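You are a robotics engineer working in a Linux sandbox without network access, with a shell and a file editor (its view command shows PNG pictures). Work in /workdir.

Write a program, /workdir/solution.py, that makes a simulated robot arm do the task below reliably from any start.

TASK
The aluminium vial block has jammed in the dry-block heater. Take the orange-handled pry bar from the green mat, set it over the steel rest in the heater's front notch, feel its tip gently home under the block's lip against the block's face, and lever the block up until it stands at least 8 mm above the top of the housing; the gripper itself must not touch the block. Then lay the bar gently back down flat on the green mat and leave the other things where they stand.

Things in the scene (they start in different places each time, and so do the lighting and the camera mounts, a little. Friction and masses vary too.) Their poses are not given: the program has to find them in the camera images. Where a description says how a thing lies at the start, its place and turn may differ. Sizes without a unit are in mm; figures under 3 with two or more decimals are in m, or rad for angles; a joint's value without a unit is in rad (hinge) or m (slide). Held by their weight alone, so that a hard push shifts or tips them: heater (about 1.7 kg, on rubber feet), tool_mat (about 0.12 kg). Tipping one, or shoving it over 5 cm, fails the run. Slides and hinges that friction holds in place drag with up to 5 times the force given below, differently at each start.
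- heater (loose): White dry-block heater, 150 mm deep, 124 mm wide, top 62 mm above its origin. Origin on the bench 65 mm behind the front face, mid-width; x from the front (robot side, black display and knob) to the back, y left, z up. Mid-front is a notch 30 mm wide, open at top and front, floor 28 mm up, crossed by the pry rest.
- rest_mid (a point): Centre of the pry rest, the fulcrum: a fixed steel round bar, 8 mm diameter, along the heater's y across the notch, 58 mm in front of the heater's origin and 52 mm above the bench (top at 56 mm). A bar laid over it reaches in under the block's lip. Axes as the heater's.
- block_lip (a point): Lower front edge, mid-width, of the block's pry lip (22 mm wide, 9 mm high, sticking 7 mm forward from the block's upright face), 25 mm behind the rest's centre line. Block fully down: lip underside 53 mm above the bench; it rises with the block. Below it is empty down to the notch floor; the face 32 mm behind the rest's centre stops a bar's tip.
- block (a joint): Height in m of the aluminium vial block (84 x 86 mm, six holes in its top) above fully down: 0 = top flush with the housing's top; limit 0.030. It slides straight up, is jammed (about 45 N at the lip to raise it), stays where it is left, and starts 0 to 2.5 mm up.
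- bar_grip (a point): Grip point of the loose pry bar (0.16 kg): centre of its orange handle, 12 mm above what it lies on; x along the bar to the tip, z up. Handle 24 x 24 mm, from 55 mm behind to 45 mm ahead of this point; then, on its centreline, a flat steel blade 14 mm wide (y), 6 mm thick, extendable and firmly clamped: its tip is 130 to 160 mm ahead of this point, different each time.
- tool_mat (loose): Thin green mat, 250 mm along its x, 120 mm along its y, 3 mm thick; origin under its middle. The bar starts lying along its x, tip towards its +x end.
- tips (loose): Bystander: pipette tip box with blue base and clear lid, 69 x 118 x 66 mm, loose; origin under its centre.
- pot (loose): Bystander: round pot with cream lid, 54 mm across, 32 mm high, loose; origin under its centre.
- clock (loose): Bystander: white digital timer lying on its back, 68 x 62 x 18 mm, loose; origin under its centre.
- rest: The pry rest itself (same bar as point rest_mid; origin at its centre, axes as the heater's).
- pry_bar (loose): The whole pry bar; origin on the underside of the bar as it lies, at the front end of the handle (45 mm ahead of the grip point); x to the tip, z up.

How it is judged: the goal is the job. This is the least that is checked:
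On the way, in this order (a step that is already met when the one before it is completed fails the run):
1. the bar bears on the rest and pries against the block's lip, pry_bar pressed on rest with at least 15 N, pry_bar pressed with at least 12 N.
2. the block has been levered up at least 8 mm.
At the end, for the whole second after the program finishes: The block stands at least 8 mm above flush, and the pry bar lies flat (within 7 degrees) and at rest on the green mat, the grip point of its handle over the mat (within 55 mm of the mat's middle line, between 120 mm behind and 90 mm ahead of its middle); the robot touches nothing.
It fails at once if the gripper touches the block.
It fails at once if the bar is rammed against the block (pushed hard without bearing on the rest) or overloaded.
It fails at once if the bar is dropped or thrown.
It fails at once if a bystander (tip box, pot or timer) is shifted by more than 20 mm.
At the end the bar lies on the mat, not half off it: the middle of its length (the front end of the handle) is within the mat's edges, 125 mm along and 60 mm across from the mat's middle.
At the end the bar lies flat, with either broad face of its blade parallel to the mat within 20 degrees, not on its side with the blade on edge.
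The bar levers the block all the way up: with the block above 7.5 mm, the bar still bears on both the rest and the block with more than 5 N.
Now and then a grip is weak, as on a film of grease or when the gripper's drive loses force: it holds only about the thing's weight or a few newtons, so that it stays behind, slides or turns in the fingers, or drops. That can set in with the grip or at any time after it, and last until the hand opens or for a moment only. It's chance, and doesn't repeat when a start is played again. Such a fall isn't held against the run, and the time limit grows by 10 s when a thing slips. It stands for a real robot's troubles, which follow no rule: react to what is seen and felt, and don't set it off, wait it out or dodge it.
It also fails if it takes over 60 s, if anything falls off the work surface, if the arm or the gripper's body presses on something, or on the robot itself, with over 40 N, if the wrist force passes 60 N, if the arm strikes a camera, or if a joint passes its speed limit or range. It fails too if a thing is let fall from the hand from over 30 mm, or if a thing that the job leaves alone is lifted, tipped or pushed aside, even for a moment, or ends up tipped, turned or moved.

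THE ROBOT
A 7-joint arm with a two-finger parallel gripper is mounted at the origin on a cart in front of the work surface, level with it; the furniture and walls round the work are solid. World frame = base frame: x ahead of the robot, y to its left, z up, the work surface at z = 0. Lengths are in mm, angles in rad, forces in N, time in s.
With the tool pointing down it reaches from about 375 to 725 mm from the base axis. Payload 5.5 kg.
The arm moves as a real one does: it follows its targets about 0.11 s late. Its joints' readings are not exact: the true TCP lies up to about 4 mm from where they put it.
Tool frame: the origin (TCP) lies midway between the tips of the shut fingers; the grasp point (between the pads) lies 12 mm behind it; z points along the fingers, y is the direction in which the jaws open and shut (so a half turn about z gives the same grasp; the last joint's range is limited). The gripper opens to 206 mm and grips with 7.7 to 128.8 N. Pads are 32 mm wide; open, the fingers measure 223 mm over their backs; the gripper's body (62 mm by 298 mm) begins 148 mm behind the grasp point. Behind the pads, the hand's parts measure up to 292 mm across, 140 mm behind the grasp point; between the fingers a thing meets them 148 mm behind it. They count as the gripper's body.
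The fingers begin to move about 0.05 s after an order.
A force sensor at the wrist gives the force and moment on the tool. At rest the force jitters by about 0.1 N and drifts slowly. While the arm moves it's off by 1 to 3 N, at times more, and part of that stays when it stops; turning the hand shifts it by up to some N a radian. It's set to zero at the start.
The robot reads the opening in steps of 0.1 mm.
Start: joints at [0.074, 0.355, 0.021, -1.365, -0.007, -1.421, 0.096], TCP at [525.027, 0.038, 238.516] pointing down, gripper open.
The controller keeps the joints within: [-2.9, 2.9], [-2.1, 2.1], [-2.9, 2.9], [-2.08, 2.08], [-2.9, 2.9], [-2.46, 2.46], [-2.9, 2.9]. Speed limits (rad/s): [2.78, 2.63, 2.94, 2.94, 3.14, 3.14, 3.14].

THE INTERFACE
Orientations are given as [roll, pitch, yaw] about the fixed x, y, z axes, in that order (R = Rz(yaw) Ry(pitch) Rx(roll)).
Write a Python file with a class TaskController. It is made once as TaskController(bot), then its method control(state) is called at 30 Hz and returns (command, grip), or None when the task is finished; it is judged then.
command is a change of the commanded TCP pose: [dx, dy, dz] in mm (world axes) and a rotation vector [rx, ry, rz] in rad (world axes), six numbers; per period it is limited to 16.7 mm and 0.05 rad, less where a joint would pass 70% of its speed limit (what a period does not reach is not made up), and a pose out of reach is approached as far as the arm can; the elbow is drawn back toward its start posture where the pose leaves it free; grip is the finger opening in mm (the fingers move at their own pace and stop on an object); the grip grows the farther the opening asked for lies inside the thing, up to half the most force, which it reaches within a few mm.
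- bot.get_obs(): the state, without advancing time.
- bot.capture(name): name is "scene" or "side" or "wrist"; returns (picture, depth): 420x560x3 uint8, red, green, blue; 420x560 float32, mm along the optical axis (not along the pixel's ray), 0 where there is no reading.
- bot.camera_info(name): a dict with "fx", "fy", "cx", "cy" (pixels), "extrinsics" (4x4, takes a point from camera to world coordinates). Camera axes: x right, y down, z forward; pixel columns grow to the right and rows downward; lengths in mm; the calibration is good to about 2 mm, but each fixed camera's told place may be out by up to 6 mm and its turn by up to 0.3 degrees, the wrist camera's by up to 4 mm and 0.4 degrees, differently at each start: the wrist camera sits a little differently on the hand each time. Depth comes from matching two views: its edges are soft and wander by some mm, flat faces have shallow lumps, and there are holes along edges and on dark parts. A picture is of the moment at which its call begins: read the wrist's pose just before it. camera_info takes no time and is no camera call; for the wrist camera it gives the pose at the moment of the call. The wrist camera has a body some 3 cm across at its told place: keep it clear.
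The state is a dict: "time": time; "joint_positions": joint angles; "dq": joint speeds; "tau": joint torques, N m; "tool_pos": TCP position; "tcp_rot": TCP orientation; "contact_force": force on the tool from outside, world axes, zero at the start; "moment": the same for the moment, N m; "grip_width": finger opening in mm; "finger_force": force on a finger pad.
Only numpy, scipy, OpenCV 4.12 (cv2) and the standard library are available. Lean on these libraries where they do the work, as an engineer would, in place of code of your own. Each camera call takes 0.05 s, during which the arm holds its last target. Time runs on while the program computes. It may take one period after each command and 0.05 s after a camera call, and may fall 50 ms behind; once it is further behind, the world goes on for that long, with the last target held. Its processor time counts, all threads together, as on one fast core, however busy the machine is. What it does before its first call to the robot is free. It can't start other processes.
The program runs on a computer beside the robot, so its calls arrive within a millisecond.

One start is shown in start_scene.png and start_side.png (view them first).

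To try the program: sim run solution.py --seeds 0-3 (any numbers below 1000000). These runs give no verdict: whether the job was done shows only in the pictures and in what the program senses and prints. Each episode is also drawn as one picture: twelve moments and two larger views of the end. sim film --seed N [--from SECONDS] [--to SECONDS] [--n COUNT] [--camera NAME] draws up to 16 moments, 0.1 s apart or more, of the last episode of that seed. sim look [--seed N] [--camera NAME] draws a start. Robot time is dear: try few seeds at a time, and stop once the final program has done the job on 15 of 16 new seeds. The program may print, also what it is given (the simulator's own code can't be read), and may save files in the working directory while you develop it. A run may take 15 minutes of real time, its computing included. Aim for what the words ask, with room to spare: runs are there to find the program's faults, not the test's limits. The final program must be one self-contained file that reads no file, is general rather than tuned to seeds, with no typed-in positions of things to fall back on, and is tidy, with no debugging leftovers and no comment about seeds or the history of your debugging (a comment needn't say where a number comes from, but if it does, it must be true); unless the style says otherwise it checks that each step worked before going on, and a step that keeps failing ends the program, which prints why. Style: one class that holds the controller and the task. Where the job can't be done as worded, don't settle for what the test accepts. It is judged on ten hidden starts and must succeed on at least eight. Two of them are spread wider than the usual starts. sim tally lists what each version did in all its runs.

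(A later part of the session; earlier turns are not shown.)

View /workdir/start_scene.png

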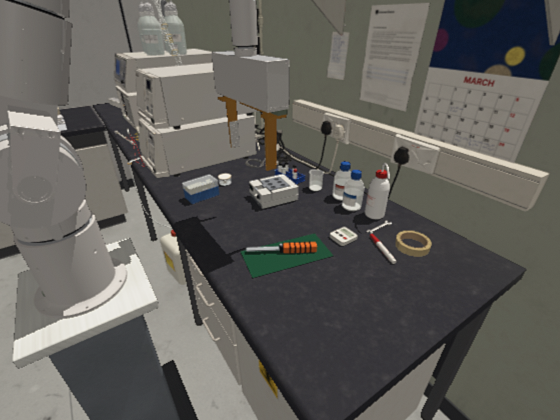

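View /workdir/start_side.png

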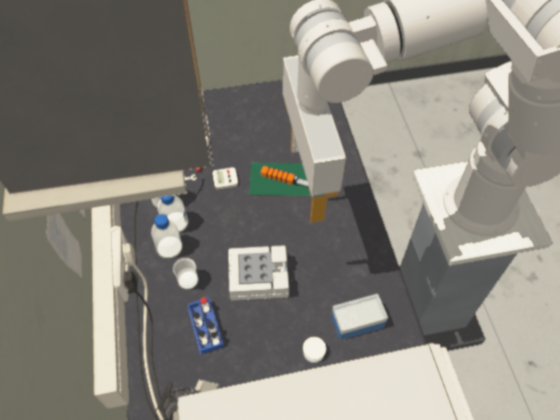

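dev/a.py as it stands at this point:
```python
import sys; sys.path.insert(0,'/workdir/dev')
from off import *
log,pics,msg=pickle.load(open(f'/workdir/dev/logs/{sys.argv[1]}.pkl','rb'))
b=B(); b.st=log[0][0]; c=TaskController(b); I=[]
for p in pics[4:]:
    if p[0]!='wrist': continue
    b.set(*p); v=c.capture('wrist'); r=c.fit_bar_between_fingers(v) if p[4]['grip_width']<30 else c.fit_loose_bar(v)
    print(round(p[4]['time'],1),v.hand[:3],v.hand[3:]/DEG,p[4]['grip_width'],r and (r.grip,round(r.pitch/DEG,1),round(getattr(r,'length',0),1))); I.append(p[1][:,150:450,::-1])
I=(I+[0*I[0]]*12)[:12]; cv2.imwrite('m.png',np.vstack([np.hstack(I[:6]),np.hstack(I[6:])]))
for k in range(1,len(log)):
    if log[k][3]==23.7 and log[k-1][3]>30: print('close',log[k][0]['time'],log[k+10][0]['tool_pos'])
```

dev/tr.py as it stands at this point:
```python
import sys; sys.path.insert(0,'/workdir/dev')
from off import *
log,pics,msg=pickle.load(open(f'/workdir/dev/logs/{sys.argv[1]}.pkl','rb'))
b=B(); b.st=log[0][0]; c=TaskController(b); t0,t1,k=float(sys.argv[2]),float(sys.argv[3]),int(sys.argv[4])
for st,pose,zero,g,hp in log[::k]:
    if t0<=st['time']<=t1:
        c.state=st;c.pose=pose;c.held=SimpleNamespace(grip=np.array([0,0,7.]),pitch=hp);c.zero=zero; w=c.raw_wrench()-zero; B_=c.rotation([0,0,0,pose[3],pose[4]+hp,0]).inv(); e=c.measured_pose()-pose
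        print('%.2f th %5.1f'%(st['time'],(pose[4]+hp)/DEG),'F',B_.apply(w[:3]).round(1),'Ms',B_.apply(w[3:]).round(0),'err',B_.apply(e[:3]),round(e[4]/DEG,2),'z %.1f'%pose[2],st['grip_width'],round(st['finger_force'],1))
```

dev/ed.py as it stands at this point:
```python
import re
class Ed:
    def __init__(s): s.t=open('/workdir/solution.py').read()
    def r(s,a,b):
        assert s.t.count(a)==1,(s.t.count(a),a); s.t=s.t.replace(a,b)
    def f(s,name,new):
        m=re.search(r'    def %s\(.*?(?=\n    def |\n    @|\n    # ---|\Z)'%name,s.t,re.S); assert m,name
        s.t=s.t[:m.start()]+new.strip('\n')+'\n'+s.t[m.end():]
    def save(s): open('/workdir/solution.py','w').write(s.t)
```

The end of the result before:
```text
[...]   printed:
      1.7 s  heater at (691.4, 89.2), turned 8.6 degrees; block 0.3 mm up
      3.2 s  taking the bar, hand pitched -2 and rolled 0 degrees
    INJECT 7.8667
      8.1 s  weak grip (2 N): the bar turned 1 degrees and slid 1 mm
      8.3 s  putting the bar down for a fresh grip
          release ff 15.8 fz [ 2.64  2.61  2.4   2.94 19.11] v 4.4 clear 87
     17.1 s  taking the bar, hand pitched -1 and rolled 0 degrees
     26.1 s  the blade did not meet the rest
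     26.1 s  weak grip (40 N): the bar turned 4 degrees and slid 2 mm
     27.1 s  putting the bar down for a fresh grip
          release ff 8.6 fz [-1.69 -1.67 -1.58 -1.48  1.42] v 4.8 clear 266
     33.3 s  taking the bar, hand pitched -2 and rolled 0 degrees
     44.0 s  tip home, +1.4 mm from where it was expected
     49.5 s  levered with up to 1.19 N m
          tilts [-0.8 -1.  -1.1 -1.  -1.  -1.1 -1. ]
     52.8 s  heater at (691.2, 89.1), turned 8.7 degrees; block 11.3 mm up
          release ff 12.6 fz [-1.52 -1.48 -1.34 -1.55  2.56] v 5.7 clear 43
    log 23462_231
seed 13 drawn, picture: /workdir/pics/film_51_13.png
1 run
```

```bash
cd /workdir; python3 dev/a.py 23412_170;python3 dev/tr.py 23412_170 26 27.5 2;  python3 dev/a.py 23414_169; python3 dev/tr.py 23414_169 17 23.3 4
```

```text
3.5 [477.8  298.51 144.58] [-20.52   0.06   0.01] 199.983 (array([464.56, 358.15,  16.56]), np.float64(0.7), np.float64(143.5))
8.4 [465.46 358.18  11.45] [-20.31   0.64  16.01] 25.894000000000002 (array([1.13, 1.73, 6.26]), np.float64(0.0), np.float64(143.4))
9.1 [466.43 359.87  36.44] [-20.31   0.56  16.26] 25.894000000000002 (array([1.1 , 1.68, 6.38]), np.float64(0.2), np.float64(143.5))
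9.1 [466.33 359.79  36.42] [-20.3    0.57  16.25] 25.894000000000002 (array([1.05, 1.71, 6.33]), np.float64(0.3), np.float64(142.5))
14.8 [476.58 298.97 145.84] [-40.21  -0.09   0.07] 199.983 (array([464.93, 362.77,  16.62]), np.float64(0.9), np.float64(143.5))
26.4 [409.61  10.4  113.48] [-13.43  46.61  -0.32] 23.54 (array([3.74, 3.78, 1.46]), np.float64(-18.3), np.float64(126.4))
27.3 [403.57  10.77 104.3 ] [-13.27  42.73  -0.4 ] 23.54 (array([4.04, 3.92, 1.56]), np.float64(-19.8), np.float64(129.4))
27.3 [402.98  10.85 103.25] [-13.27  42.12  -0.41] 23.54 (array([3.89, 3.83, 1.56]), np.float64(-19.5), np.float64(129.4))
30.0 [399.04  13.64  88.51] [-13.18  31.37   0.02] 23.54 (array([1.96, 3.96, 1.62]), np.float64(-16.1), np.float64(133.4))
33.9 [394.51  14.03  41.85] [-13.12   7.22  -0.03] 23.54 (array([1.63, 3.81, 1.53]), np.float64(-15.5), np.float64(137.3))
37.7 [436.82  10.24 125.47] [-13.16  -0.05   0.  ] 23.54 (array([1.81, 3.68, 1.59]), np.float64(-15.8), np.float64(143.0))
37.8 [436.8  10.  125.5] [-13.19  -0.06  -0.01] 23.54 (array([1.82, 3.7 , 1.57]), np.float64(-15.8), np.float64(143.0))
40.8 [456.13 319.26  32.97] [-10.01  16.2   -0.01] 23.54 (array([1.79, 3.53, 1.57]), np.float64(-15.8), np.float64(143.4))
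44.7 [472.56 297.35 146.09] [-10.12  -0.08   0.05] 199.983 (array([457.9 , 322.46,  16.26]), np.float64(0.7), np.float64(144.6))
close 8.1333 [465.07 358.05  11.49]
close 17.4583 [465.27 362.72  14.51]
26.04 th  30.9 F [-1.8 -1.   2.8] Ms [-306.  525.  -53.] err [ 0.38 -1.47 -1.14] -0.2 z 115.3 23.54 64.4
26.11 th  30.9 F [-1.7 -0.9  3. ] Ms [-307.  532.  -55.] err [ 0.38 -1.46 -1.14] -0.2 z 115.2 23.54 64.4
26.18 th  30.9 F [-1.6 -0.9  3. ] Ms [-308.  537.  -62.] err [ 0.37 -1.45 -1.15] -0.2 z 115.0 23.54 64.4
26.24 th  30.9 F [-1.8 -1.   2.6] Ms [-322.  542.  -50.] err [ 0.36 -1.42 -1.15] -0.2 z 114.8 23.54 64.4
26.31 th  30.9 F [-2.5 -1.1  2.9] Ms [-316.  816.  -62.] err [ 0.31 -1.42 -1.13] -0.2 z 114.6 23.54 64.4
26.38 th  30.9 F [-3.6 -1.1  2.8] Ms [-333. 1114.  -61.] err [ 1.26 -1.43 -1.1 ] -0.17 z 115.1 23.54 64.4
26.49 th  30.9 F [-3.8 -1.   3.1] Ms [-363. 1161.  -77.] err [ 1.38 -1.41 -0.97] -0.16 z 115.0 23.54 64.4
26.56 th  30.9 F [-3.9 -1.   3. ] Ms [-366. 1152.  -74.] err [ 1.55 -1.41 -0.57] -0.16 z 114.7 23.54 64.4
26.62 th  30.9 F [-3.9 -1.1  3. ] Ms [-368. 1157.  -72.] err [ 1.72 -1.41 -0.18] -0.16 z 114.5 23.54 64.4
26.69 th  30.9 F [ 1.5 -0.9  1.6] Ms [-247. -257.  -52.] err [ 1.66 -1.45 -0.15] -0.14 z 114.4 23.54 64.4
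26.76 th  30.7 F [ 2.8 -0.3  3. ] Ms [-182. -693.  -40.] err [ 1.38 -1.53  0.01] 0.1 z 114.1 23.54 64.4
26.82 th  30.3 F [-1.  -1.   2.2] Ms [-409.  543.  -63.] err [ 1.36 -1.45 -0.15] 0.5 z 113.5 23.54 64.4
26.89 th  29.8 F [-2.9 -1.3  2.7] Ms [-547. 1067. -117.] err [ 1.5  -1.16 -0.71] 0.88 z 112.6 23.54 64.4
26.96 th  29.2 F [-2.5  0.5  2.8] Ms [  -7. 1094.  -62.] err [ 1.52 -1.53 -1.02] 1.14 z 111.6 23.54 64.4
27.02 th  28.5 F [-2.1  1.8  2.8] Ms [455. 798.  39.] err [ 1.5  -2.1  -0.99] 1.26 z 110.3 23.54 64.4
27.09 th  27.8 F [-1.6  1.9  3.1] Ms [427. 440.  41.] err [ 1.38 -2.19 -0.7 ] 1.32 z 109.0 23.54 64.4
27.16 th  27.0 F [-1.   1.3  2.5] Ms [361. 389.  54.] err [ 1.42 -2.3  -0.36] 1.36 z 107.7 23.54 64.4
27.23 th  26.2 F [-0.7  1.2  2.2] Ms [243. 314.  38.] err [ 1.42 -2.39 -0.11] 1.39 z 106.3 23.54 64.4
27.29 th  25.4 F [-0.6  0.2  1.1] Ms [134.  97.  39.] err [ 1.37 -2.46  0.03] 1.42 z 104.9 23.54 64.4
27.46 th  21.5 F [-1.5 -1.4 -2.9] Ms [-428.  -54.   10.] err [-1.75 -3.29 -1.39] 0.36 z 104.8 23.54 64.4
4.2 [497.71 312.71 146.04] [157.51   0.14  -0.02] 199.983 (array([496.65, 384.32,  12.49]), np.float64(-0.2), np.float64(152.2))
5.3 [483.79 313.82 187.7 ] [159.06   0.1   -0.14] 199.983 (array([496.74, 384.06,  11.99]), np.float64(-0.4), np.float64(151.2))
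9.9 [497.49 384.08  12.74] [159.22  -0.4  -18.02] 25.894000000000002 (array([0.37, 0.07, 2.01]), np.float64(0.3), np.float64(150.1))
10.6 [498.37 385.76  37.41] [159.18  -0.35 -18.26] 25.894000000000002 (array([ 0.32, -0.01,  2.08]), np.float64(0.4), np.float64(150.1))
10.6 [498.25 385.54  37.38] [159.18  -0.36 -18.23] 25.894000000000002 (array([ 0.32, -0.06,  1.97]), np.float64(0.4), np.float64(150.1))
15.0 [483.83 286.75 146.79] [159.36   0.07  -0.13] 48.043 (array([496.28, 279.77,   9.61]), np.float64(-0.2), np.float64(151.8))
21.1 [496.21 281.9   97.04] [158.84  15.74  -0.2 ] 23.754 (array([-1.58, -1.63,  5.47]), np.float64(-12.5), np.float64(146.9))
21.4 [496.71 280.5   96.78] [158.84  15.73  -0.07] 23.754 (array([-1.58, -1.55,  5.42]), np.float64(-12.6), np.float64(146.9))
25.4 [481.46 285.26 145.61] [158.96  -0.06  -0.07] 48.043 (array([495.  , 279.46,   9.56]), np.float64(-0.1), np.float64(151.3))
38.9 [409.33 -55.09 110.16] [33.63 46.6  -0.  ] 23.754 (array([-3.67, -1.57,  7.63]), np.float64(-15.6), np.float64(135.4))
45.1 [398.24 -62.25  30.43] [33.5   6.75  0.09] 23.754 (array([-3.1 , -1.52,  7.88]), np.float64(-15.5), np.float64(145.8))
48.7 [437.39 -38.02 125.31] [33.63 -0.03  0.01] 23.754 (array([-3.06, -1.7 ,  7.89]), np.float64(-15.6), np.float64(147.9))
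48.8 [437.41 -38.   125.31] [33.63 -0.03  0.01] 23.754 (array([-3.04, -1.61,  7.81]), np.float64(-15.6), np.float64(147.9))
52.4 [409.36 349.78  25.95] [ 1.99 15.63  7.95] 23.754 (array([-3.19, -1.69,  7.73]), np.float64(-15.6), np.float64(148.0))
56.4 [424.   320.76 146.38] [ 1.95 -0.13  0.03] 199.983 (array([406.1 , 345.21,  13.03]), np.float64(0.3), np.float64(152.1))
close 9.625 [497.31 384.    12.93]
close 19.05 [496.03 278.9    2.06]
close 29.4833 [494.45 278.12   2.06]
17.12 th  15.8 F [-0.2  0.   1. ] Ms [23. 47. 33.] err [-1.58 -0.49  1.49] 0.03 z 10.2 48.043 0.0
17.25 th  15.8 F [-0.6  0.   1.6] Ms [21. 60. 31.] err [-2.13 -0.9   1.91] 0.08 z 8.8 48.043 0.0
17.38 th  15.8 F [-0.5  0.1  1.5] Ms [36. 48. 38.] err [-1.23 -0.27  1.05] 0.01 z 8.2 48.043 0.0
17.52 th  15.8 F [-0.8 -0.1  1.6] Ms [25. 52. 42.] err [-0.86 -0.06  0.79] -0.03 z 7.5 48.043 0.0
17.65 th  15.8 F [-0.4  0.1  1.3] Ms [35. 62. 39.] err [-0.82 -0.19  0.85] -0.04 z 6.8 48.043 0.0
17.78 th  15.8 F [-0.4  0.2  1.3] Ms [36. 47. 37.] err [-0.78 -0.28  0.85] -0.04 z 6.2 48.043 0.0
17.92 th  15.8 F [-0.6 -0.4  1.8] Ms [19. 73. 31.] err [-0.78 -0.35  0.84] -0.04 z 5.5 48.043 0.0
18.05 th  15.8 F [-0.3 -0.1  1.3] Ms [34. 55. 43.] err [-0.59 -0.01  0.73] -0.06 z 4.8 48.043 0.0
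18.18 th  15.8 F [-0.7  0.1  1.6] Ms [31. 58. 43.] err [-0.56  0.02  0.71] -0.06 z 4.2 48.043 0.0
18.32 th  15.8 F [-0.7  0.   1.4] Ms [31. 55. 41.] err [-0.6  -0.09  0.74] -0.06 z 3.5 48.043 0.0
18.45 th  15.8 F [-0.5  0.1  1.3] Ms [39. 60. 39.] err [-0.64 -0.18  0.77] -0.05 z 2.8 48.043 0.0
18.58 th  15.8 F [-0.4 -0.   1.4] Ms [28. 55. 41.] err [-0.7  -0.3   0.81] -0.05 z 2.2 48.043 0.0
18.72 th  15.8 F [-0.6  0.   1.4] Ms [40. 60. 48.] err [-0.59 -0.07  0.74] -0.06 z 1.5 48.043 0.0
18.85 th  15.8 F [-1.  -0.5  8.3] Ms [-133.   44.   35.] err [ 0.03 -0.01 -1.66] -0.05 z 3.5 48.043 3.4
18.98 th  15.8 F [-2.5 -1.9  6.9] Ms [-444.  537.   16.] err [ 0.1   0.01 -1.6 ] -0.05 z 3.5 48.043 2.8
19.12 th  15.8 F [0.3 2.3 0.9] Ms [ 859. -176.   63.] err [ 0.12  0.21 -1.55] -0.06 z 3.5 42.479000000000006 2.1
19.25 th  15.8 F [ 0.5  3.3 -0.1] Ms [ 935. -189.   50.] err [ 0.11  0.4  -1.51] -0.07 z 3.5 25.252 1.9
19.38 th  15.8 F [-1.1  0.5 -2.2] Ms [ 61. 347.  25.] err [ 0.33  0.9  -1.44] -0.09 z 3.5 23.968 12.3
19.57 th   0.3 F [ 0.3  1.9 -4.6] Ms [ 498. -440.  -98.] err [ 0.37  1.32 -1.7 ] -0.13 z 3.9 23.968 11.3
19.70 th   0.3 F [ 0.1  2.  -6.2] Ms [ 548. -579. -110.] err [ 0.64  1.9  -7.13] -0.16 z 10.5 23.968 11.1
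19.83 th   0.3 F [-1.   2.  -5.4] Ms [ 592. -591. -120.] err [ 0.36  2.04 -9.15] -0.14 z 21.0 23.754 64.4
19.97 th   0.3 F [ 2.2  1.2 -4.5] Ms [ 522. -507. -109.] err [-1.1  -0.92 -1.05] 0.02 z 25.5 23.754 64.4
20.10 th   0.3 F [ 0.9  2.4 -5.8] Ms [ 574. -585. -126.] err [-1.61 -2.02  2.9 ] 0.08 z 25.5 23.754 64.4
20.28 th   0.2 F [ 0.3  2.3 -5.5] Ms [ 555. -529. -124.] err [-1.51 -1.76  2.21] 0.07 z 26.2 23.754 64.7
20.42 th   0.2 F [ 0.2  0.9 -5.9] Ms [ 444. -535.  -83.] err [-0.8   0.57 -5.4 ] -0.01 z 33.6 23.754 64.4
20.55 th   0.2 F [ 0.9  3.3 -7.5] Ms [ 696. -636. -149.] err [  0.52   5.67 -16.5 ] -0.17 z 50.8 23.754 64.4
20.68 th   0.2 F [-1.   1.9 -5.1] Ms [ 528. -549. -104.] err [  0.59   2.37 -16.37] -0.1 z 71.0 23.754 64.4
20.82 th   0.2 F [ 1.   2.8 -5.8] Ms [ 523. -550. -109.] err [  0.86  -0.56 -11.76] -0.03 z 88.2 23.754 64.4
20.95 th   0.2 F [-0.2  2.1 -3.8] Ms [ 539. -513. -115.] err [ 0.91 -2.03 -3.34] -0.02 z 95.6 23.754 64.4
21.08 th   0.2 F [ 1.   2.2 -4.8] Ms [ 516. -525. -111.] err [ 0.83 -1.98  0.75] -0.09 z 96.3 23.754 64.4
21.27 th   3.3 F [ 0.9  2.1 -5.5] Ms [ 556. -591.  -92.] err [ 0.54 -1.05  0.35] -0.17 z 96.3 23.754 64.4
21.45 th   3.3 F [ 0.8  2.1 -5.2] Ms [ 558. -549.  -88.] err [-0.43 -0.99  0.49] -0.08 z 96.3 23.754 64.4
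21.58 th   3.2 F [ 0.8  2.2 -5.2] Ms [ 541. -539.  -85.] err [-0.73 -1.13  2.15] 0.01 z 94.6 23.754 64.4
21.72 th   2.9 F [ 1.4  3.4 -4.4] Ms [ 677. -588. -118.] err [-0.82  0.26  9.18] 0.26 z 86.1 23.754 64.4
21.85 th   2.2 F [ 0.9  2.1 -3.2] Ms [ 514. -436.  -89.] err [-2.79 -1.09 16.79] 0.76 z 70.0 23.754 64.4
21.98 th   1.3 F [ 1.1  2.3 -3.5] Ms [ 556. -567. -110.] err [-1.37 -0.29 15.74] 0.64 z 51.1 23.754 64.4
22.12 th   0.6 F [-0.4  3.4 -5.1] Ms [ 585. -570. -110.] err [-0.66  1.24 11.78] 0.45 z 33.7 23.754 64.4
22.25 th   0.1 F [ 0.4  2.  -6.5] Ms [ 565. -573. -121.] err [-0.61  1.63  5.99] 0.19 z 23.1 23.754 64.4
22.38 th   0.0 F [ 0.4  1.6 -6.5] Ms [ 570. -574. -128.] err [-0.67  1.39  0.87] -0.04 z 20.2 23.754 64.4
22.52 th   0.0 F [ 0.6  2.  -5.2] Ms [ 541. -548. -117.] err [-0.72  0.44  0.11] -0.06 z 20.1 23.754 64.4
22.70 th   0.0 F [ 0.9  2.3 -5.3] Ms [ 624. -573. -139.] err [-0.67 -0.01  2.8 ] -0.07 z 17.4 23.754 64.4
22.83 th   0.0 F [ 0.9  1.4 -4.4] Ms [ 487. -497. -111.] err [-1.29 -2.3   7.3 ] 0.01 z 10.4 23.754 64.4
22.97 th   0.0 F [ 0.8  2.7 -5.4] Ms [ 576. -584. -124.] err [-0.09 -0.48  3.06] -0.13 z 6.4 23.754 64.4
23.10 th   0.0 F [3.7 3.1 4.8] Ms [ 930.  -98. -255.] err [0.65 0.53 0.23] -0.22 z 4.5 23.754 64.4
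23.23 th  12.5 F [ 1.2  2.1 -3.1] Ms [ 544. -454.    0.] err [ 0.45  0.19 -0.81] -0.16 z 5.5 32.528 0.0
```

```bash
cd /workdir; python3 - <<'E'
import sys; sys.path.insert(0,'/workdir/dev')
from ed import Ed
e=Ed()
e.r("FINGER_CLEARANCE = 5.0","FINGER_CLEARANCE = 4.5")
e.r("grasp[2] > bar.grip[2] - 1.5","grasp[2] > bar.grip[2] - 4")
e.f('lowest_point','''
    def bar_bottom(self, pose):
        """Height of the lowest corner of the held bar."""
        corners = [*product((-55, 45), (-12, 12), [-12]), (self.length, 0, -3)]
        corners = self.held.grip * [1, 0, 1] + Rotation.from_euler("y", self.held.pitch).apply(corners)
        return pose[2] + self.rotation(pose).apply(corners)[:, 2].min()

    def lowest_point(self, pose):
        """Height of the held bar's bottom or, with a margin, of the fingertips."""
        fingertips = list(product((-16, 16), (-20, 20), [-2]))
        return min(self.bar_bottom(pose), pose[2] + self.rotation(pose).apply(fingertips)[:, 2].min())
''')
e.r("level = self.lowest_point(self.measured_pose())","level = self.bar_bottom(self.measured_pose())")
e.r("if self.lowest_point(self.measured_pose()) > level + 1:","if self.bar_bottom(self.measured_pose()) > level + 1:")
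e.f('set_down','''
    def set_down(self, level):
        """Lower the bar onto a surface at height `level`, tip it flat if it hangs, and let go."""
        pitch = self.pose[4] + self.held.pitch
        landing = self.pose[2] - (self.lowest_point(self.pose) - level)
        doubt = 1 + 7 * abs(np.sin(self.grasp_roll))    # a pinched handle sits rolled in the fingers
        # A light grip lets the bar give way in the fingers as it lands.
        light = self.state["grip_width"] - 0.1
        if pitch > 6 * DEG:
            yield from self.move(np.r_[self.pose[:2], landing + 1, self.pose[3:]])
            self.grip = light
            landing = yield from self.tip_flat(pitch, level)
        for command in self.descend(landing - doubt - 4, stop_force=4, least_speed=5, aim=landing + doubt):
            if self.pose[2] < landing + 14:
                self.grip = light
            yield command
        yield from self.let_go()
''')
e.f('descend','''
    def descend(self, height, stop_force, least_speed, aim=None):
        """Go straight down to `height`, slowing on nearing `aim`; True if something is felt first."""
        aim = height if aim is None else aim
        before = self.state["contact_force"][2]
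        speed = 0.0
        while self.pose[2] > height:
            speed = max(min(speed + 400 * DT, 4.5 * (self.pose[2] - aim)), least_speed)
            yield self.step(self.pose - speed * DT * UP)
            # The sensor reads a few newtons off while the arm moves fast.
            if self.state["contact_force"][2] - before > stop_force + min(speed / 10, 4):
                return True
        return False
''')
e.save()
E
cat solution.py
```

```text
"""Lever the jammed vial block out of the dry-block heater with the pry bar.

Lengths are in mm, angles in rad, forces in N. A hand pose is the array
[x, y, z, yaw, pitch, roll] of the TCP; the hand's frame has x towards the wrist
camera (and the tip of a held bar) and z up along the fingers. Positive pitch
lowers the tip. Every step of the task is a generator yielding one command a period.
"""
from itertools import product
from types import SimpleNamespace

import cv2
import numpy as np
from scipy.interpolate import RegularGridInterpolator
from scipy.ndimage import distance_transform_edt
from scipy.optimize import least_squares
from scipy.spatial import cKDTree
from scipy.spatial.transform import Rotation

DT = 1 / 30
DEG = np.pi / 180
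FLIP = Rotation.from_euler("x", np.pi)
UP = np.array([0, 0, 1.0, 0, 0, 0])
CAMERAS = ("scene", "side", "wrist")

# Arm and hand
SHOULDER_HEIGHT = 333.0
WRIST_TO_TCP = 469.0
WRIST_REACH = (430.0, 815.0)    # least and greatest distance from shoulder to wrist
SENSOR_TO_TCP = 299.0
HAND_MOMENT = 2340.0            # N mm, of the hand's weight about the sensor when held level
BODY_OUTLINE = np.array([[x, y, z] for x in (-31, 31) for y in (-149, -75, 75, 149)
                         for z in (160, 260)], float)
LEAST_RADIUS = 385.0            # from the base axis, with the hand pointing down
TURNING_RADIUS = 180.0          # swept by the gripper's body and the held bar
WIDE, OPEN, LIGHT, FIRM = 200.0, 48.0, 23.7, 0.0    # openings; LIGHT is just inside the handle
FINGER_THICKNESS = 8.5

# Heater, in its own frame
HEATER_TOP = 62.0
REST = np.array([-58.0, 0.0, 52.0])
REST_TOP = 56.0
REST_TO_FACE = 32.0
SAFE_COUPLE = 770.0             # N mm that the heater's weight alone resists
HEATER_WEIGHT = 17.0
FOOT_FRICTION = 0.33            # share of the load on its feet that it takes without sliding

# Bar, from its grip point
BAR_WEIGHT = 1.57
BAR_BALANCE = 35.0

# Task
ENTRY_PITCH = 31 * DEG          # steep enough for the tip to pass under the lip
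ENTRY_REACH = 13.0              # puts the tip between rest and lip
TIP_PLAY = 1.7                  # left between tip and face while levering
END_PITCH = -9 * DEG
RAISED = 8.8                    # block height taken as done: the 8 mm asked for and a margin
LEANS = np.array(sorted(range(-20, 21, 2), key=abs)) * DEG
CARRY_CLEARANCE = 90.0
LOOK_HEIGHT = 145.0
MAT_TOP = 3.0
MAT_HALF_SIZE = np.array([125.0, 60.0])
FINGER_CLEARANCE = 4.5
BODY_CLEARANCE = 13.0
MAT_LANE = 36.0                 # how far off the mat's middle line the bar may be put


class TaskController:
    def __init__(self, bot):
        self.bot = bot
        self.state = bot.get_obs()
        self.pose = np.zeros(6)
        self.pose = self.measured_pose()
        self.grip = self.state["grip_width"]
        self.zero = np.zeros(6)
        self.overviews = []     # from the fixed cameras
        self.plan_views = []    # from above, before anything was moved
        self.tall = self.room = self.heater = self.mat = None
        self.length = None      # of the bar, from grip point to tip
        self.held = None        # the bar in the hand's frame, None when the hand is empty
        self.last_seen = None   # the same as of the latest picture
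        self.firm_hold = None   # the same as it was picked up
        self.secure = True      # False if the grip is not fit for prying
        self.grasp_roll = 0.0
        self.spot = None        # rough place and direction of the loose bar
        self.bench_level = 0.0  # height at which the held bar would touch the bench
        self.block = 0.0
        self.end_pitch = END_PITCH
        self.extra_push = 0.0
        self.lookout = self.pose.copy()
        self.steps = self.task()

    def control(self, state):
        self.state = state
        try:
            return next(self.steps), self.grip
        except StopIteration:
            return None
        except RuntimeError as reason:
            self.say(f"giving up: {reason}")
            return None

    def say(self, text):
        print(f"{self.state['time']:5.1f} s  {text}")

    # ------------------------------------------------------------------ task

    def task(self):
        self.survey()
        yield from self.inspect_heater()
        for _ in range(20):
            if self.held is None:
                bar = yield from self.find_bar()
                if self.block >= RAISED and self.lies_on_mat(bar):
                    self.say(f"done: block {self.block:.1f} mm up, bar flat on the mat")
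                    return
                yield from self.pick_up(bar)
            elif self.block >= RAISED:
                yield from self.put_down(self.plan_laying)
            elif self.secure:
                yield from self.pry()
            else:
                yield from self.put_down(self.plan_parking)
        raise RuntimeError(f"too many tries; the block is {self.block:.1f} mm up")

    def survey(self):
        """Rough places of the heater, the bar and anything tall."""
        views = [self.capture(name) for name in CAMERAS]
        self.overviews, self.plan_views = views[:2], views[1:]
        self.map_tall_things(self.overviews)
        self.spot = self.spot_bar(views)
        points = np.vstack([v.points for v in views])
        z = points[:, 2]
        xy, yaw = self.match_rectangle(points[abs(z - HEATER_TOP) < 9], points[z < 12], 150, 124)
        self.heater = SimpleNamespace(origin=np.r_[xy, 0] - 10 * self.heading(yaw), yaw=yaw)

    def inspect_heater(self):
        """Measure the heater and the block from straight above."""
        self.grip = 150.0
        for _ in range(3):
            yaw = np.clip(self.heater.yaw, -1, 1)
            xy = self.heater.origin[:2] - 70 * self.heading(yaw)[:2]
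            yield from self.go_to(np.r_[xy, 160, yaw, 0, 0])
            self.plan_views.append(self.capture("wrist"))
            if self.measure_heater(self.plan_views[-1]):
                return
        raise RuntimeError("cannot make out the heater")

    def find_bar(self):
        """Bring the wrist camera over the loose bar and measure it and the mat."""
        self.grip = OPEN
        spot, self.spot = self.spot, None
        for attempt in range(4):
            if spot is None:
                yield from self.go_to(self.pose + UP * max(LOOK_HEIGHT - self.pose[2], 0))
                if attempt:
                    yield from self.go_to(self.lookout)
                spot = self.spot_bar([self.capture(name) for name in CAMERAS])
            if spot is None:
                continue
            xy, yaw = spot
            aim = xy + 15 * self.heading(yaw)[:2]
            over = np.r_[self.clear_of_tall_things(aim), LOOK_HEIGHT + 40 * attempt, yaw, 0, 0]
            over[:2] *= max(1, LEAST_RADIUS / np.hypot(*over[:2]))
            if np.hypot(*(over - self.pose)[:2]) > 25:
                yield from self.move(self.pose + UP * max(CARRY_CLEARANCE - self.pose[2], 0))
            # Seen from aside, the bar would be hidden behind a finger.
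            if np.hypot(*(over[:2] - aim)) > 15:
                self.grip = WIDE if self.pose[2] > 0.9 * CARRY_CLEARANCE else OPEN
            yield from self.go_to(self.unwound(over))
            view = self.capture("wrist")
            bar = self.fit_loose_bar(view)
            spot = (bar.grip[:2], bar.yaw) if bar else None
            if bar is None or abs(self.wrap(bar.yaw - yaw)) > 0.6 or np.hypot(*(bar.grip[:2] - xy)) > 50:
                continue
            if self.length is None and not (bar.tip_seen and 126 < bar.length < 164):
                continue
            if bar.on_edge:
                raise RuntimeError("the bar lies on its side, and the hand cannot roll it over")
            self.find_mat(self.overviews + [view])
            if self.length is None:
                self.length = bar.length
                self.map_free_room(self.plan_views + [view], bar)
            return bar
        raise RuntimeError("cannot find the bar")

    def inside_mat(self, xy):
        """How far places lie inside the mat's edge; negative outside it."""
        local = (xy - self.mat.centre) @ Rotation.from_euler("z", self.mat.yaw).as_matrix()[:2, :2]
        return (MAT_HALF_SIZE - abs(local)).min(axis=-1)

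    def surface_at(self, xy):
        return MAT_TOP if self.inside_mat(xy) > 0 else 0.0

    def lies_on_mat(self, bar):
        ends = bar.grip[:2] + np.outer([-45, 100], self.heading(bar.yaw)[:2])
        return self.inside_mat(ends).min() > 12 and abs(bar.pitch) < 4 * DEG

    def pick_up(self, bar):
        """Grip the handle and raise the bar a little to see that it comes along.

        Next to something tall the hand has to roll away from it and can only pinch the
        handle; that is good for moving the bar out, but not for prying.
        """
        grasp = self.plan_grasp(bar, for_prying=self.block < RAISED)
        pinch = grasp[5] != 0
        if pinch:
            grasp = self.plan_grasp(bar, for_prying=False)
        self.say(f"taking the bar, hand pitched {grasp[4] / DEG:.0f} and rolled {grasp[5] / DEG:.0f} degrees")
        lay_flat = bar.grip[2] < 23 and abs(bar.pitch) < 3 * DEG
        yield from self.reach_down(grasp, feel_floor=lay_flat and grasp[2] > bar.grip[2] - 4)
        # While the bar lies on something hard, a light grip keeps the wrist force low.
        yield from self.close_hand(LIGHT)
        if self.held is None:
            yield from self.let_go()
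            return
        self.firm_hold, self.grasp_roll = self.held, grasp[5]
        level = self.bar_bottom(self.measured_pose())
        if lay_flat:
            self.bench_level = level - self.surface_at(bar.grip[:2])
        if self.tip_in_notch():
            self.grip = FIRM
            yield from self.back_out()
        for command in self.move(self.pose + 22 * UP):
            if self.bar_bottom(self.measured_pose()) > level + 1:
                self.grip = FIRM
            yield command
        self.grip = FIRM
        yield from self.wait(0.15)
        if self.check_grip():
            self.held, self.secure = self.last_seen, not pinch
        elif self.held is not None and lay_flat:
            yield from self.set_down(level)

    def reach_down(self, grasp, feel_floor):
        """Bring the open fingers down on either side of the handle; where the planned grasp
        is shallow, go on until a fingertip feels the surface."""
        if self.grip > OPEN:
            self.grip = OPEN
            yield from self.wait(0.25)
        yield from self.go_to(grasp + 28 * UP, pause=0.1)
        touched = yield from self.descend(grasp[2] - 0.5, stop_force=8, least_speed=10)
        if feel_floor and not touched:
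            touched = yield from self.descend(grasp[2] - 11, stop_force=3, least_speed=5, aim=grasp[2])
        rise = 1.5 + self.measured_pose()[2] - self.pose[2] if touched else 1
        yield self.step(self.pose + rise * UP)
        if touched or grasp[5]:
            yield from self.wait(0.2)

    def plan_grasp(self, bar, for_prying):
        """Hand pose on the handle: pitched so that both it and the pry stroke are within
        reach, and rolled no more than keeps the gripper's body off tall things."""
        floor = MAT_TOP if self.inside_mat(bar.grip[:2]) > -35 else 0

        def grasp(lean, roll):
            pose = np.r_[bar.grip, self.pose[3] + self.wrap(bar.yaw - self.pose[3]), bar.pitch + lean, roll]
            pose[2] = max(pose[2] - 12, floor) + FINGER_CLEARANCE
            pose[2] += 16 * abs(np.sin(pose[4])) + (OPEN / 2 + FINGER_THICKNESS) * abs(np.sin(roll))
            return pose

        def margin(lean):
            return min(self.reach_margin(grasp(lean, 0)), self.stroke_margin(lean) if for_prying else 25)

        lean = max(LEANS, key=margin)
        for roll in sorted(range(-30, 31, 2), key=abs):
            pose = grasp(lean, roll * DEG)
            if self.body_clearance(pose) >= BODY_CLEARANCE:
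                return pose
        raise RuntimeError("there is no room for the hand at the bar")

    def stroke_margin(self, lean):
        """Reach to spare over the pry stroke (25 mm is plenty) with the hand so pitched on the bar."""
        held = SimpleNamespace(grip=np.array([0, 0, 5.0]), pitch=-lean)
        return min(25, self.reach_margin(self.pry_pose(ENTRY_PITCH, ENTRY_REACH, 20, held=held)),
                   self.reach_margin(self.pry_pose(END_PITCH, ENTRY_REACH, held=held)))

    def close_hand(self, opening):
        """Close on the handle and see how the bar sits in the fingers."""
        self.tare_for_bar()
        self.grip = opening
        for _ in range(25):
            yield from self.wait(DT)
            if self.state["finger_force"] > 6:
                break
        yield from self.wait(0.1)
        self.held = self.see_held_bar(self.capture("wrist"))
        self.secure = True

    def let_go(self):
        self.grip, self.held = max(self.state["grip_width"], LIGHT) + 12, None
        self.spot = self.pose[:2].copy(), self.pose[3]
        yield self.step(self.pose + UP)
        yield from self.wait(0.2)
        yield from self.move(self.pose + 35 * UP)

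    def check_grip(self, view=None):
        """Look at the bar in the hand; True if it is still where it was and firmly held."""
        bar = self.last_seen = self.see_held_bar(view or self.capture("wrist"))
        if bar is None:
            self.say("the bar is out of the hand")
            self.held = None
            return False
        turn = abs(bar.pitch - self.held.pitch)
        slide = np.linalg.norm(bar.grip - self.held.grip)
        force = self.state["finger_force"]
        if turn < 3 * DEG and slide < 4 and force > 30:
            return True
        if self.secure:
            self.say(f"weak grip ({force:.0f} N): the bar turned {turn / DEG:.0f} degrees and slid {slide:.0f} mm")
        self.held, self.secure = bar, False
        return False

    def carry(self, goal):
        """Take the bar, clear of everything on the bench, to above `goal`.

        Stops and returns False if the grip turns weak or the bar sinks on the way.
        """
        up = np.r_[self.clear_of_tall_things(self.pose[:2]), self.pose[2:5], 0]
        over = np.r_[self.clear_of_tall_things(goal[:2]), goal[2:5], 0]
        for pose in (up, over):
            pose[2] += max(CARRY_CLEARANCE - self.lowest_point(pose), 0)
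        was_secure, height = self.secure, self.lowest_point(up)

        def trouble():
            return not self.check_grip() and (
                was_secure or self.held is None or abs(self.lowest_point(up) - height) > 12)

        yield from self.move(up)
        for count, command in enumerate(self.go_to(over)):
            yield command
            if count % 11 == 0 and trouble():
                yield from self.brake(command)
                return False
        return not trouble()

    def bar_bottom(self, pose):
        """Height of the lowest corner of the held bar."""
        corners = [*product((-55, 45), (-12, 12), [-12]), (self.length, 0, -3)]
< truncated lines 338-837 >
...    points=points, pixels=np.c_[cols, rows], eye=eye, hand=hand,
            orange=(hue >= 6) & (hue <= 32) & (saturation > 140) & (value > 70),
            green=(hue > 55) & (hue < 90) & (saturation > 70) & (value > 20),
            whiteness=value * (1 - saturation / 255))
        view.local = (points - hand[:3]) @ self.rotation(hand).as_matrix()
        return view

    @staticmethod
    def along_rays(points, eye, level):
        """The points slid along their viewing rays to z = level."""
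        return eye + (points - eye) * ((level - eye[2]) / (points[:, 2] - eye[2]))[:, None]

    @staticmethod
    def occupancy(points, cell):
        """Point counts on a grid over the work area, and the cells' x and y."""
        xs, ys = np.arange(250, 951, cell), np.arange(-650, 651, cell)
        index = np.round((points[:, :2] - [xs[0], ys[0]]) / cell).astype(int)
        index = index[((index >= 0) & (index < [len(xs), len(ys)])).all(axis=1)]
        counts = np.bincount(index[:, 0] * len(ys) + index[:, 1], minlength=len(xs) * len(ys))
        return counts.reshape(len(xs), len(ys)), xs, ys

    def match_rectangle(self, inside, outside, length, width):
        """Centre and yaw (within a quarter turn of x) of a rectangle made of the `inside` points."""
        cell = 5
        hits, xs, ys = self.occupancy(inside, cell)
        misses = self.occupancy(outside, cell)[0]
        evidence = ((hits - misses) / np.maximum(hits + misses, 1)).astype(np.float32)
        span = np.arange(-30, 31) * cell
        x, y = np.meshgrid(span, span, indexing="ij")
        best = (-np.inf,)
        for yaw in np.arange(-90, 90, 4) * DEG:
            beyond = np.maximum(abs(x * np.cos(yaw) + y * np.sin(yaw)) - length / 2,
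                                abs(y * np.cos(yaw) - x * np.sin(yaw)) - width / 2)
            kernel = np.clip(-beyond / 3, -1, 1) * (beyond < 12)
            score = cv2.filter2D(evidence, -1, kernel.astype(np.float32), borderType=cv2.BORDER_CONSTANT)
            i, j = np.unravel_index(score.argmax(), score.shape)
            best = max(best, (score[i, j], xs[i], ys[j], yaw))
        return np.array(best[1:3], float), best[3]

    def map_tall_things(self, views):
        """Where things stand that are tall enough to meet the gripper's body."""
        points = np.vstack([v.points[np.hypot(*v.local[:, :2].T) > 230] for v in views])
        counts, xs, ys = self.occupancy(points[(points[:, 2] > 140) & (points[:, 2] < 450)], 8)
        i, j = np.nonzero(counts >= 12)
        self.tall = cKDTree(np.vstack([np.c_[xs[i], ys[j]], [1e4, 0]]))

    def map_free_room(self, views, bar):
        """Distance from anywhere on the bench to the nearest thing, edge or unseen patch."""
        cell, bare, covered = 10, 0, 0
        for view in views:
            z = view.points[:, 2] - np.median(view.points[abs(view.points[:, 2]) < 12, 2])
            counts, xs, ys = self.occupancy(view.points[abs(z) < 9], cell)
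            bare = bare + counts
            covered = covered + self.occupancy(view.points[(z > 11) & (z < 90)], cell)[0]
        places = np.stack(np.meshgrid(xs, ys, indexing="ij"), axis=-1)
        centreline = bar.grip[:2] + np.outer(np.arange(-55, self.length, 5), self.heading(bar.yaw)[:2])
        free = (bare > 0) & (covered <= 0.25 * bare)
        free |= (self.inside_mat(places) > 0) | (cKDTree(centreline).query(places)[0] < 24)
        self.room = RegularGridInterpolator((xs, ys), cell * distance_transform_edt(free),
                                            bounds_error=False, fill_value=0)

    def body_clearance(self, pose):
        """Distance from the gripper's body to the nearest tall thing; negative inside it."""
        corners = (pose[:3] + self.rotation(pose).apply(BODY_OUTLINE))[:, :2]
        distance, index = self.tall.query(corners)
        nearest = self.tall.data[index]
        beyond = np.sum((corners - nearest) * (pose[:2] - nearest), axis=1) < 0
        return np.where(beyond, -distance, distance).min()

    def clear_of_tall_things(self, xy):
        """The nearest place at which the hand and bar can turn freely."""
        for _ in range(5):
            distance, index = self.tall.query(xy)
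            if distance < TURNING_RADIUS:
                xy = xy + (xy - self.tall.data[index]) * (TURNING_RADIUS / distance - 1)
        return xy

    def find_mat(self, views):
        points = np.vstack([v.points for v in views])
        green = np.concatenate([v.green for v in views])
        low = abs(points[:, 2]) < 11
        centre, yaw = self.match_rectangle(points[low & green], points[low & ~green], *2 * MAT_HALF_SIZE)
        self.mat = SimpleNamespace(centre=centre, yaw=yaw)

    def in_heater_frame(self, points):
        return (points - self.heater.origin) @ Rotation.from_euler("z", self.heater.yaw).as_matrix()

    def measure_heater(self, view):
        """Update the heater's pose and the block's height from a wrist view; False if unclear."""
        if not self.fit_heater(view):
            return False
        height = self.block_height(view)
        if height is None:
            return False
        self.block = height
        x, y, _ = self.heater.origin
        self.say(f"heater at ({x:.1f}, {y:.1f}), turned {self.heater.yaw / DEG:.1f} degrees; block {height:.1f} mm up")
        return True

    def fit_heater(self, view):
        """Fit the outline of the heater's top to a wrist view; False if it does not fit."""
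        points = view.points[(np.hypot(*(view.points - self.heater.origin)[:, :2].T) < 135)
                             & (view.points[:, 2] < 90)][::2]
        tops = points[abs(points[:, 2] - HEATER_TOP) < 9, 2]
        if len(tops) < 500:
            return False
        level = np.percentile(tops, 30)
        is_top = points[:, 2] > level - 18
        flat = self.along_rays(points, view.eye, level)[:, :2]

        def outline(guess, xy):
            x, y = ((xy - guess[:2]) @ Rotation.from_euler("z", guess[2]).as_matrix()[:2, :2]).T
            housing = np.minimum(75 - abs(x - 10), 62 - abs(y))
            notch = np.minimum(10.5 - abs(x + 43.5), 15 - abs(y))
            return np.minimum(housing, -notch)

        def fit(guess, band, softness, stride):
            near = np.flatnonzero(abs(outline(guess, flat)) < band)[::stride]
            result = least_squares(
                lambda g: 0.5 + 0.5 * np.tanh(outline(g, flat[near]) / softness) - is_top[near],
                guess, x_scale=[1, 1, 0.01], max_nfev=12)
            return result.x

        def misfit(guess):
            inside = outline(guess, flat)
            return np.mean(((inside > 0) != is_top)[abs(inside) < 8])

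        centre = self.heater.origin[:2] + 10 * self.heading(self.heater.yaw)[:2]
        yaws = self.wrap(self.heater.yaw + np.arange(4) * np.pi / 2)
        guesses = [fit(np.r_[centre - 10 * self.heading(yaw)[:2], yaw], 22, 6, 4)
                   for yaw in yaws if abs(yaw) < 100 * DEG]
        best = fit(min(guesses, key=misfit), 6, 1.5, 1)
        self.heater = SimpleNamespace(origin=np.r_[best[:2], level - HEATER_TOP], yaw=best[2])
        x, y, z = self.in_heater_frame(points).T
        cheeks = (abs(x + 46) < 12) & (abs(abs(y) - 39) < 17) & (abs(z - HEATER_TOP) < 6)
        if misfit(best) > 0.25 or cheeks.sum() < 100:
            return False
        self.heater.origin[2] += np.median(z[cheeks]) - HEATER_TOP
        return True

    def block_height(self, view):
        """Height of the block's top over the housing beside it, or None if they are not in view."""
        x, y, z = self.in_heater_frame(view.points).T
        near = (z > HEATER_TOP - 6) & (z < HEATER_TOP + 33)
        block = near & (abs(x - 16) < 38) & (abs(abs(y) - 26) < 13)
        block &= np.hypot(abs(x - 16) - 20, abs(y) - 27) > 13
        housing = near & (abs(x - 5) < 60) & (abs(abs(y) - 53) < 5)
        if block.sum() < 80 or housing.sum() < 80:
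            return None
        return np.median(z[block]) - np.median(z[housing])

    def heater_tilt(self, view):
        """How far the heater's top is tipped forwards, from its front part; 0 if that is hidden."""
        x, y, z = self.in_heater_frame(view.points).T
        top = (abs(x + 42) < 14) & (abs(abs(y) - 39) < 17) & (abs(z - HEATER_TOP) < 6)
        if top.sum() < 1000 or np.ptp(x[top]) < 20:
            return 0.0
        line = np.polyfit(x[top], z[top], 1)
        top &= abs(z - np.polyval(line, x)) < 1
        return np.arctan(np.polyfit(x[top], z[top], 1)[0])

    def handle_points(self, views):
        """The largest cluster of orange points over the bench, fingers left out."""
        points = np.vstack([v.points[v.orange & (v.local[:, 2] < -15)] for v in views])
        points = points[(points[:, 2] > 5) & (points[:, 2] < 130)]
        counts, xs, ys = self.occupancy(points, 5)
        count, labels = cv2.connectedComponents(cv2.dilate((counts > 0).astype(np.uint8), np.ones((3, 3))))
        if count < 2:
            return None
        i, j = np.nonzero(labels == 1 + np.bincount(labels.ravel(), counts.ravel())[1:].argmax())
        points = points[cKDTree(np.c_[xs[i], ys[j]]).query(points[:, :2])[0] < 5]
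        return points if len(points) > 25 else None

    def spot_bar(self, views):
        """Rough place of the handle and direction of the tip, or None."""
        handle = self.handle_points(views)
        if handle is None:
            return None
        centre = handle.mean(axis=0)
        axis = np.linalg.svd((handle - centre)[:, :2], full_matrices=False)[2][0]
        if sum(self.blade_evidence(view, centre, axis) for view in views) < 0:
            axis = -axis
        return centre[:2], np.arctan2(axis[1], axis[0])

    @staticmethod
    def blade_evidence(view, centre, axis):
        """Positive if in the picture a bright strip continues the handle along `axis`, negative if against it."""
        offsets = view.points - centre
        near = (np.linalg.norm(offsets, axis=1) < 220) & (view.local[:, 2] < -15)
        offsets, pixels, whiteness = offsets[near], view.pixels[near], view.whiteness[near]
        handle = view.orange[near] & (np.linalg.norm(offsets, axis=1) < 90)
        if handle.sum() < 40:
            return 0
        pixels = pixels - pixels[handle].mean(axis=0)
        pixels = pixels @ np.linalg.svd(pixels[handle], full_matrices=False)[2].T
        along, across = (pixels / (np.sqrt(3) * pixels[handle].std(axis=0))).T
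        along *= np.sign(along[handle] @ (offsets[handle, :2] @ axis))

        def ridge(side):
            band = abs(side * along - 1.8) < 0.45
            strips = [whiteness[band & (abs(across - middle) < 0.35)] for middle in (0, -1.4, 1.4)]
            if min(map(len, strips)) < 4:
                return 0
            return max(strips[0].mean() - max(strips[1].mean(), strips[2].mean()), 0)

        return ridge(1) - ridge(-1)

    def fit_bar(self, points, eye, orange):
        """Fit the bar to points in a frame whose x-z plane nearly holds its centreline."""
        close = (abs(points[:, 1]) < 30) & (np.linalg.norm(points, axis=1) < 240)
        points, orange = points[close], orange[close]
        orange &= (abs(points[:, 1]) < 7) & (np.linalg.norm(points, axis=1) < 105)
        top = points[orange]
        near = np.ones(len(top), bool)
        for tolerance in (8, 4, 2, 1.5):
            if near.sum() < 100:
                return None
            centre = top[near].mean(axis=0) * [1, 0, 1]
            x, z = np.linalg.svd((top[near] - centre)[:, ::2], full_matrices=False)[2][0]
            pitch = (np.arctan2(-z, x) + 60 * DEG) % np.pi - 60 * DEG
            axes = Rotation.from_euler("y", pitch).as_matrix()
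            near = abs((top - centre) @ axes[:, 2]) < tolerance
        local, eye = (points - centre) @ axes, (eye - centre) @ axes
        handle = self.along_rays(local[orange & (abs(local[:, 2]) < 5)], eye, 0)
        grip_x = np.percentile(handle[:, 0], 99.5) - 44.5
        bar = SimpleNamespace(grip=centre + axes @ [grip_x, 0, -12], pitch=pitch, blade_points=0)

        x, y, z = (local - [grip_x, 0, 0]).T
        stem = (x > 66) & (x < 110) & (abs(y) < 12) & (abs(z + 8) < 5)
        if stem.sum() < 40:
            return bar
        middle = np.median(y[stem])
        level = np.median(z[stem & (abs(y - middle) < 4)])
        blade = local[(abs(z - level) < 4.5) & (x > 66) & (x < 175) & (abs(y - middle) < 11)]
        blade = self.along_rays(blade, eye, level) - [grip_x, 0, 0]
        left, right = np.percentile(blade[blade[:, 0] < 110, 1], [5, 95])
        bar.blade_points, bar.blade_y = stem.sum(), (left + right) / 2
        bar.on_edge = right - left < 8
        bar.length = np.percentile(blade[abs(blade[:, 1] - bar.blade_y) < 5, 0], 99) + 0.8
        seen = self.along_rays(local, eye, level) - [grip_x + bar.length, bar.blade_y, 0]
        bar.tip_seen = np.sum((seen[:, 0] > 5) & (abs(seen[:, 1]) < 7)) > 20
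        return bar

    def fit_loose_bar(self, view):
        """Grip point, yaw, pitch and length of the loose bar from a wrist view, or None."""
        spot = self.spot_bar([view])
        if spot is None:
            return None
        centre = np.r_[spot[0], np.median(self.handle_points([view])[:, 2])]
        near = (view.local[:, 2] < -15) & (np.linalg.norm(view.points - centre, axis=1) < 240)

        def fit(origin, yaw):
            axes = Rotation.from_euler("z", yaw).as_matrix()
            points, eye = (view.points[near] - origin) @ axes, (view.eye - origin) @ axes
            bar = self.fit_bar(points, eye, view.orange[near])
            if bar is None or not bar.blade_points:
                return None
            x, y, z = ((points - bar.grip) @ Rotation.from_euler("y", bar.pitch).as_matrix()).T
            top = (abs(x + 5) < 45) & (abs(y) < 20) & (abs(z - 12) < 4)
            bar.grip[1] = np.percentile(y[top], [5, 95]).mean()
            bar.yaw = self.wrap(yaw + (bar.blade_y - bar.grip[1]) / 93)
            bar.grip = origin + axes @ bar.grip
            return bar

        bars = [bar for bar in (fit(centre, spot[1]), fit(centre, spot[1] + np.pi)) if bar]
        if not bars:
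            return None
        bar = max(bars, key=lambda bar: bar.blade_points)
        return fit(bar.grip, bar.yaw)

    def fit_bar_between_fingers(self, view):
        """The bar's grip point and pitch in the hand's frame, or None if it is not there."""
        eye = self.rotation(view.hand).inv().apply(view.eye - view.hand[:3])
        bar = self.fit_bar(view.local, eye, view.orange & (view.local[:, 2] < 80))
        if bar is not None and bar.blade_points:
            bar.grip[1] = bar.blade_y
        return bar

    def see_held_bar(self, view):
        """The same, but only if the fingers are shut on its handle."""
        if not 18 < self.state["grip_width"] < 36:
            return None
        bar = self.fit_bar_between_fingers(view)
        return bar if bar is not None and np.linalg.norm(bar.grip) < 65 else None
```

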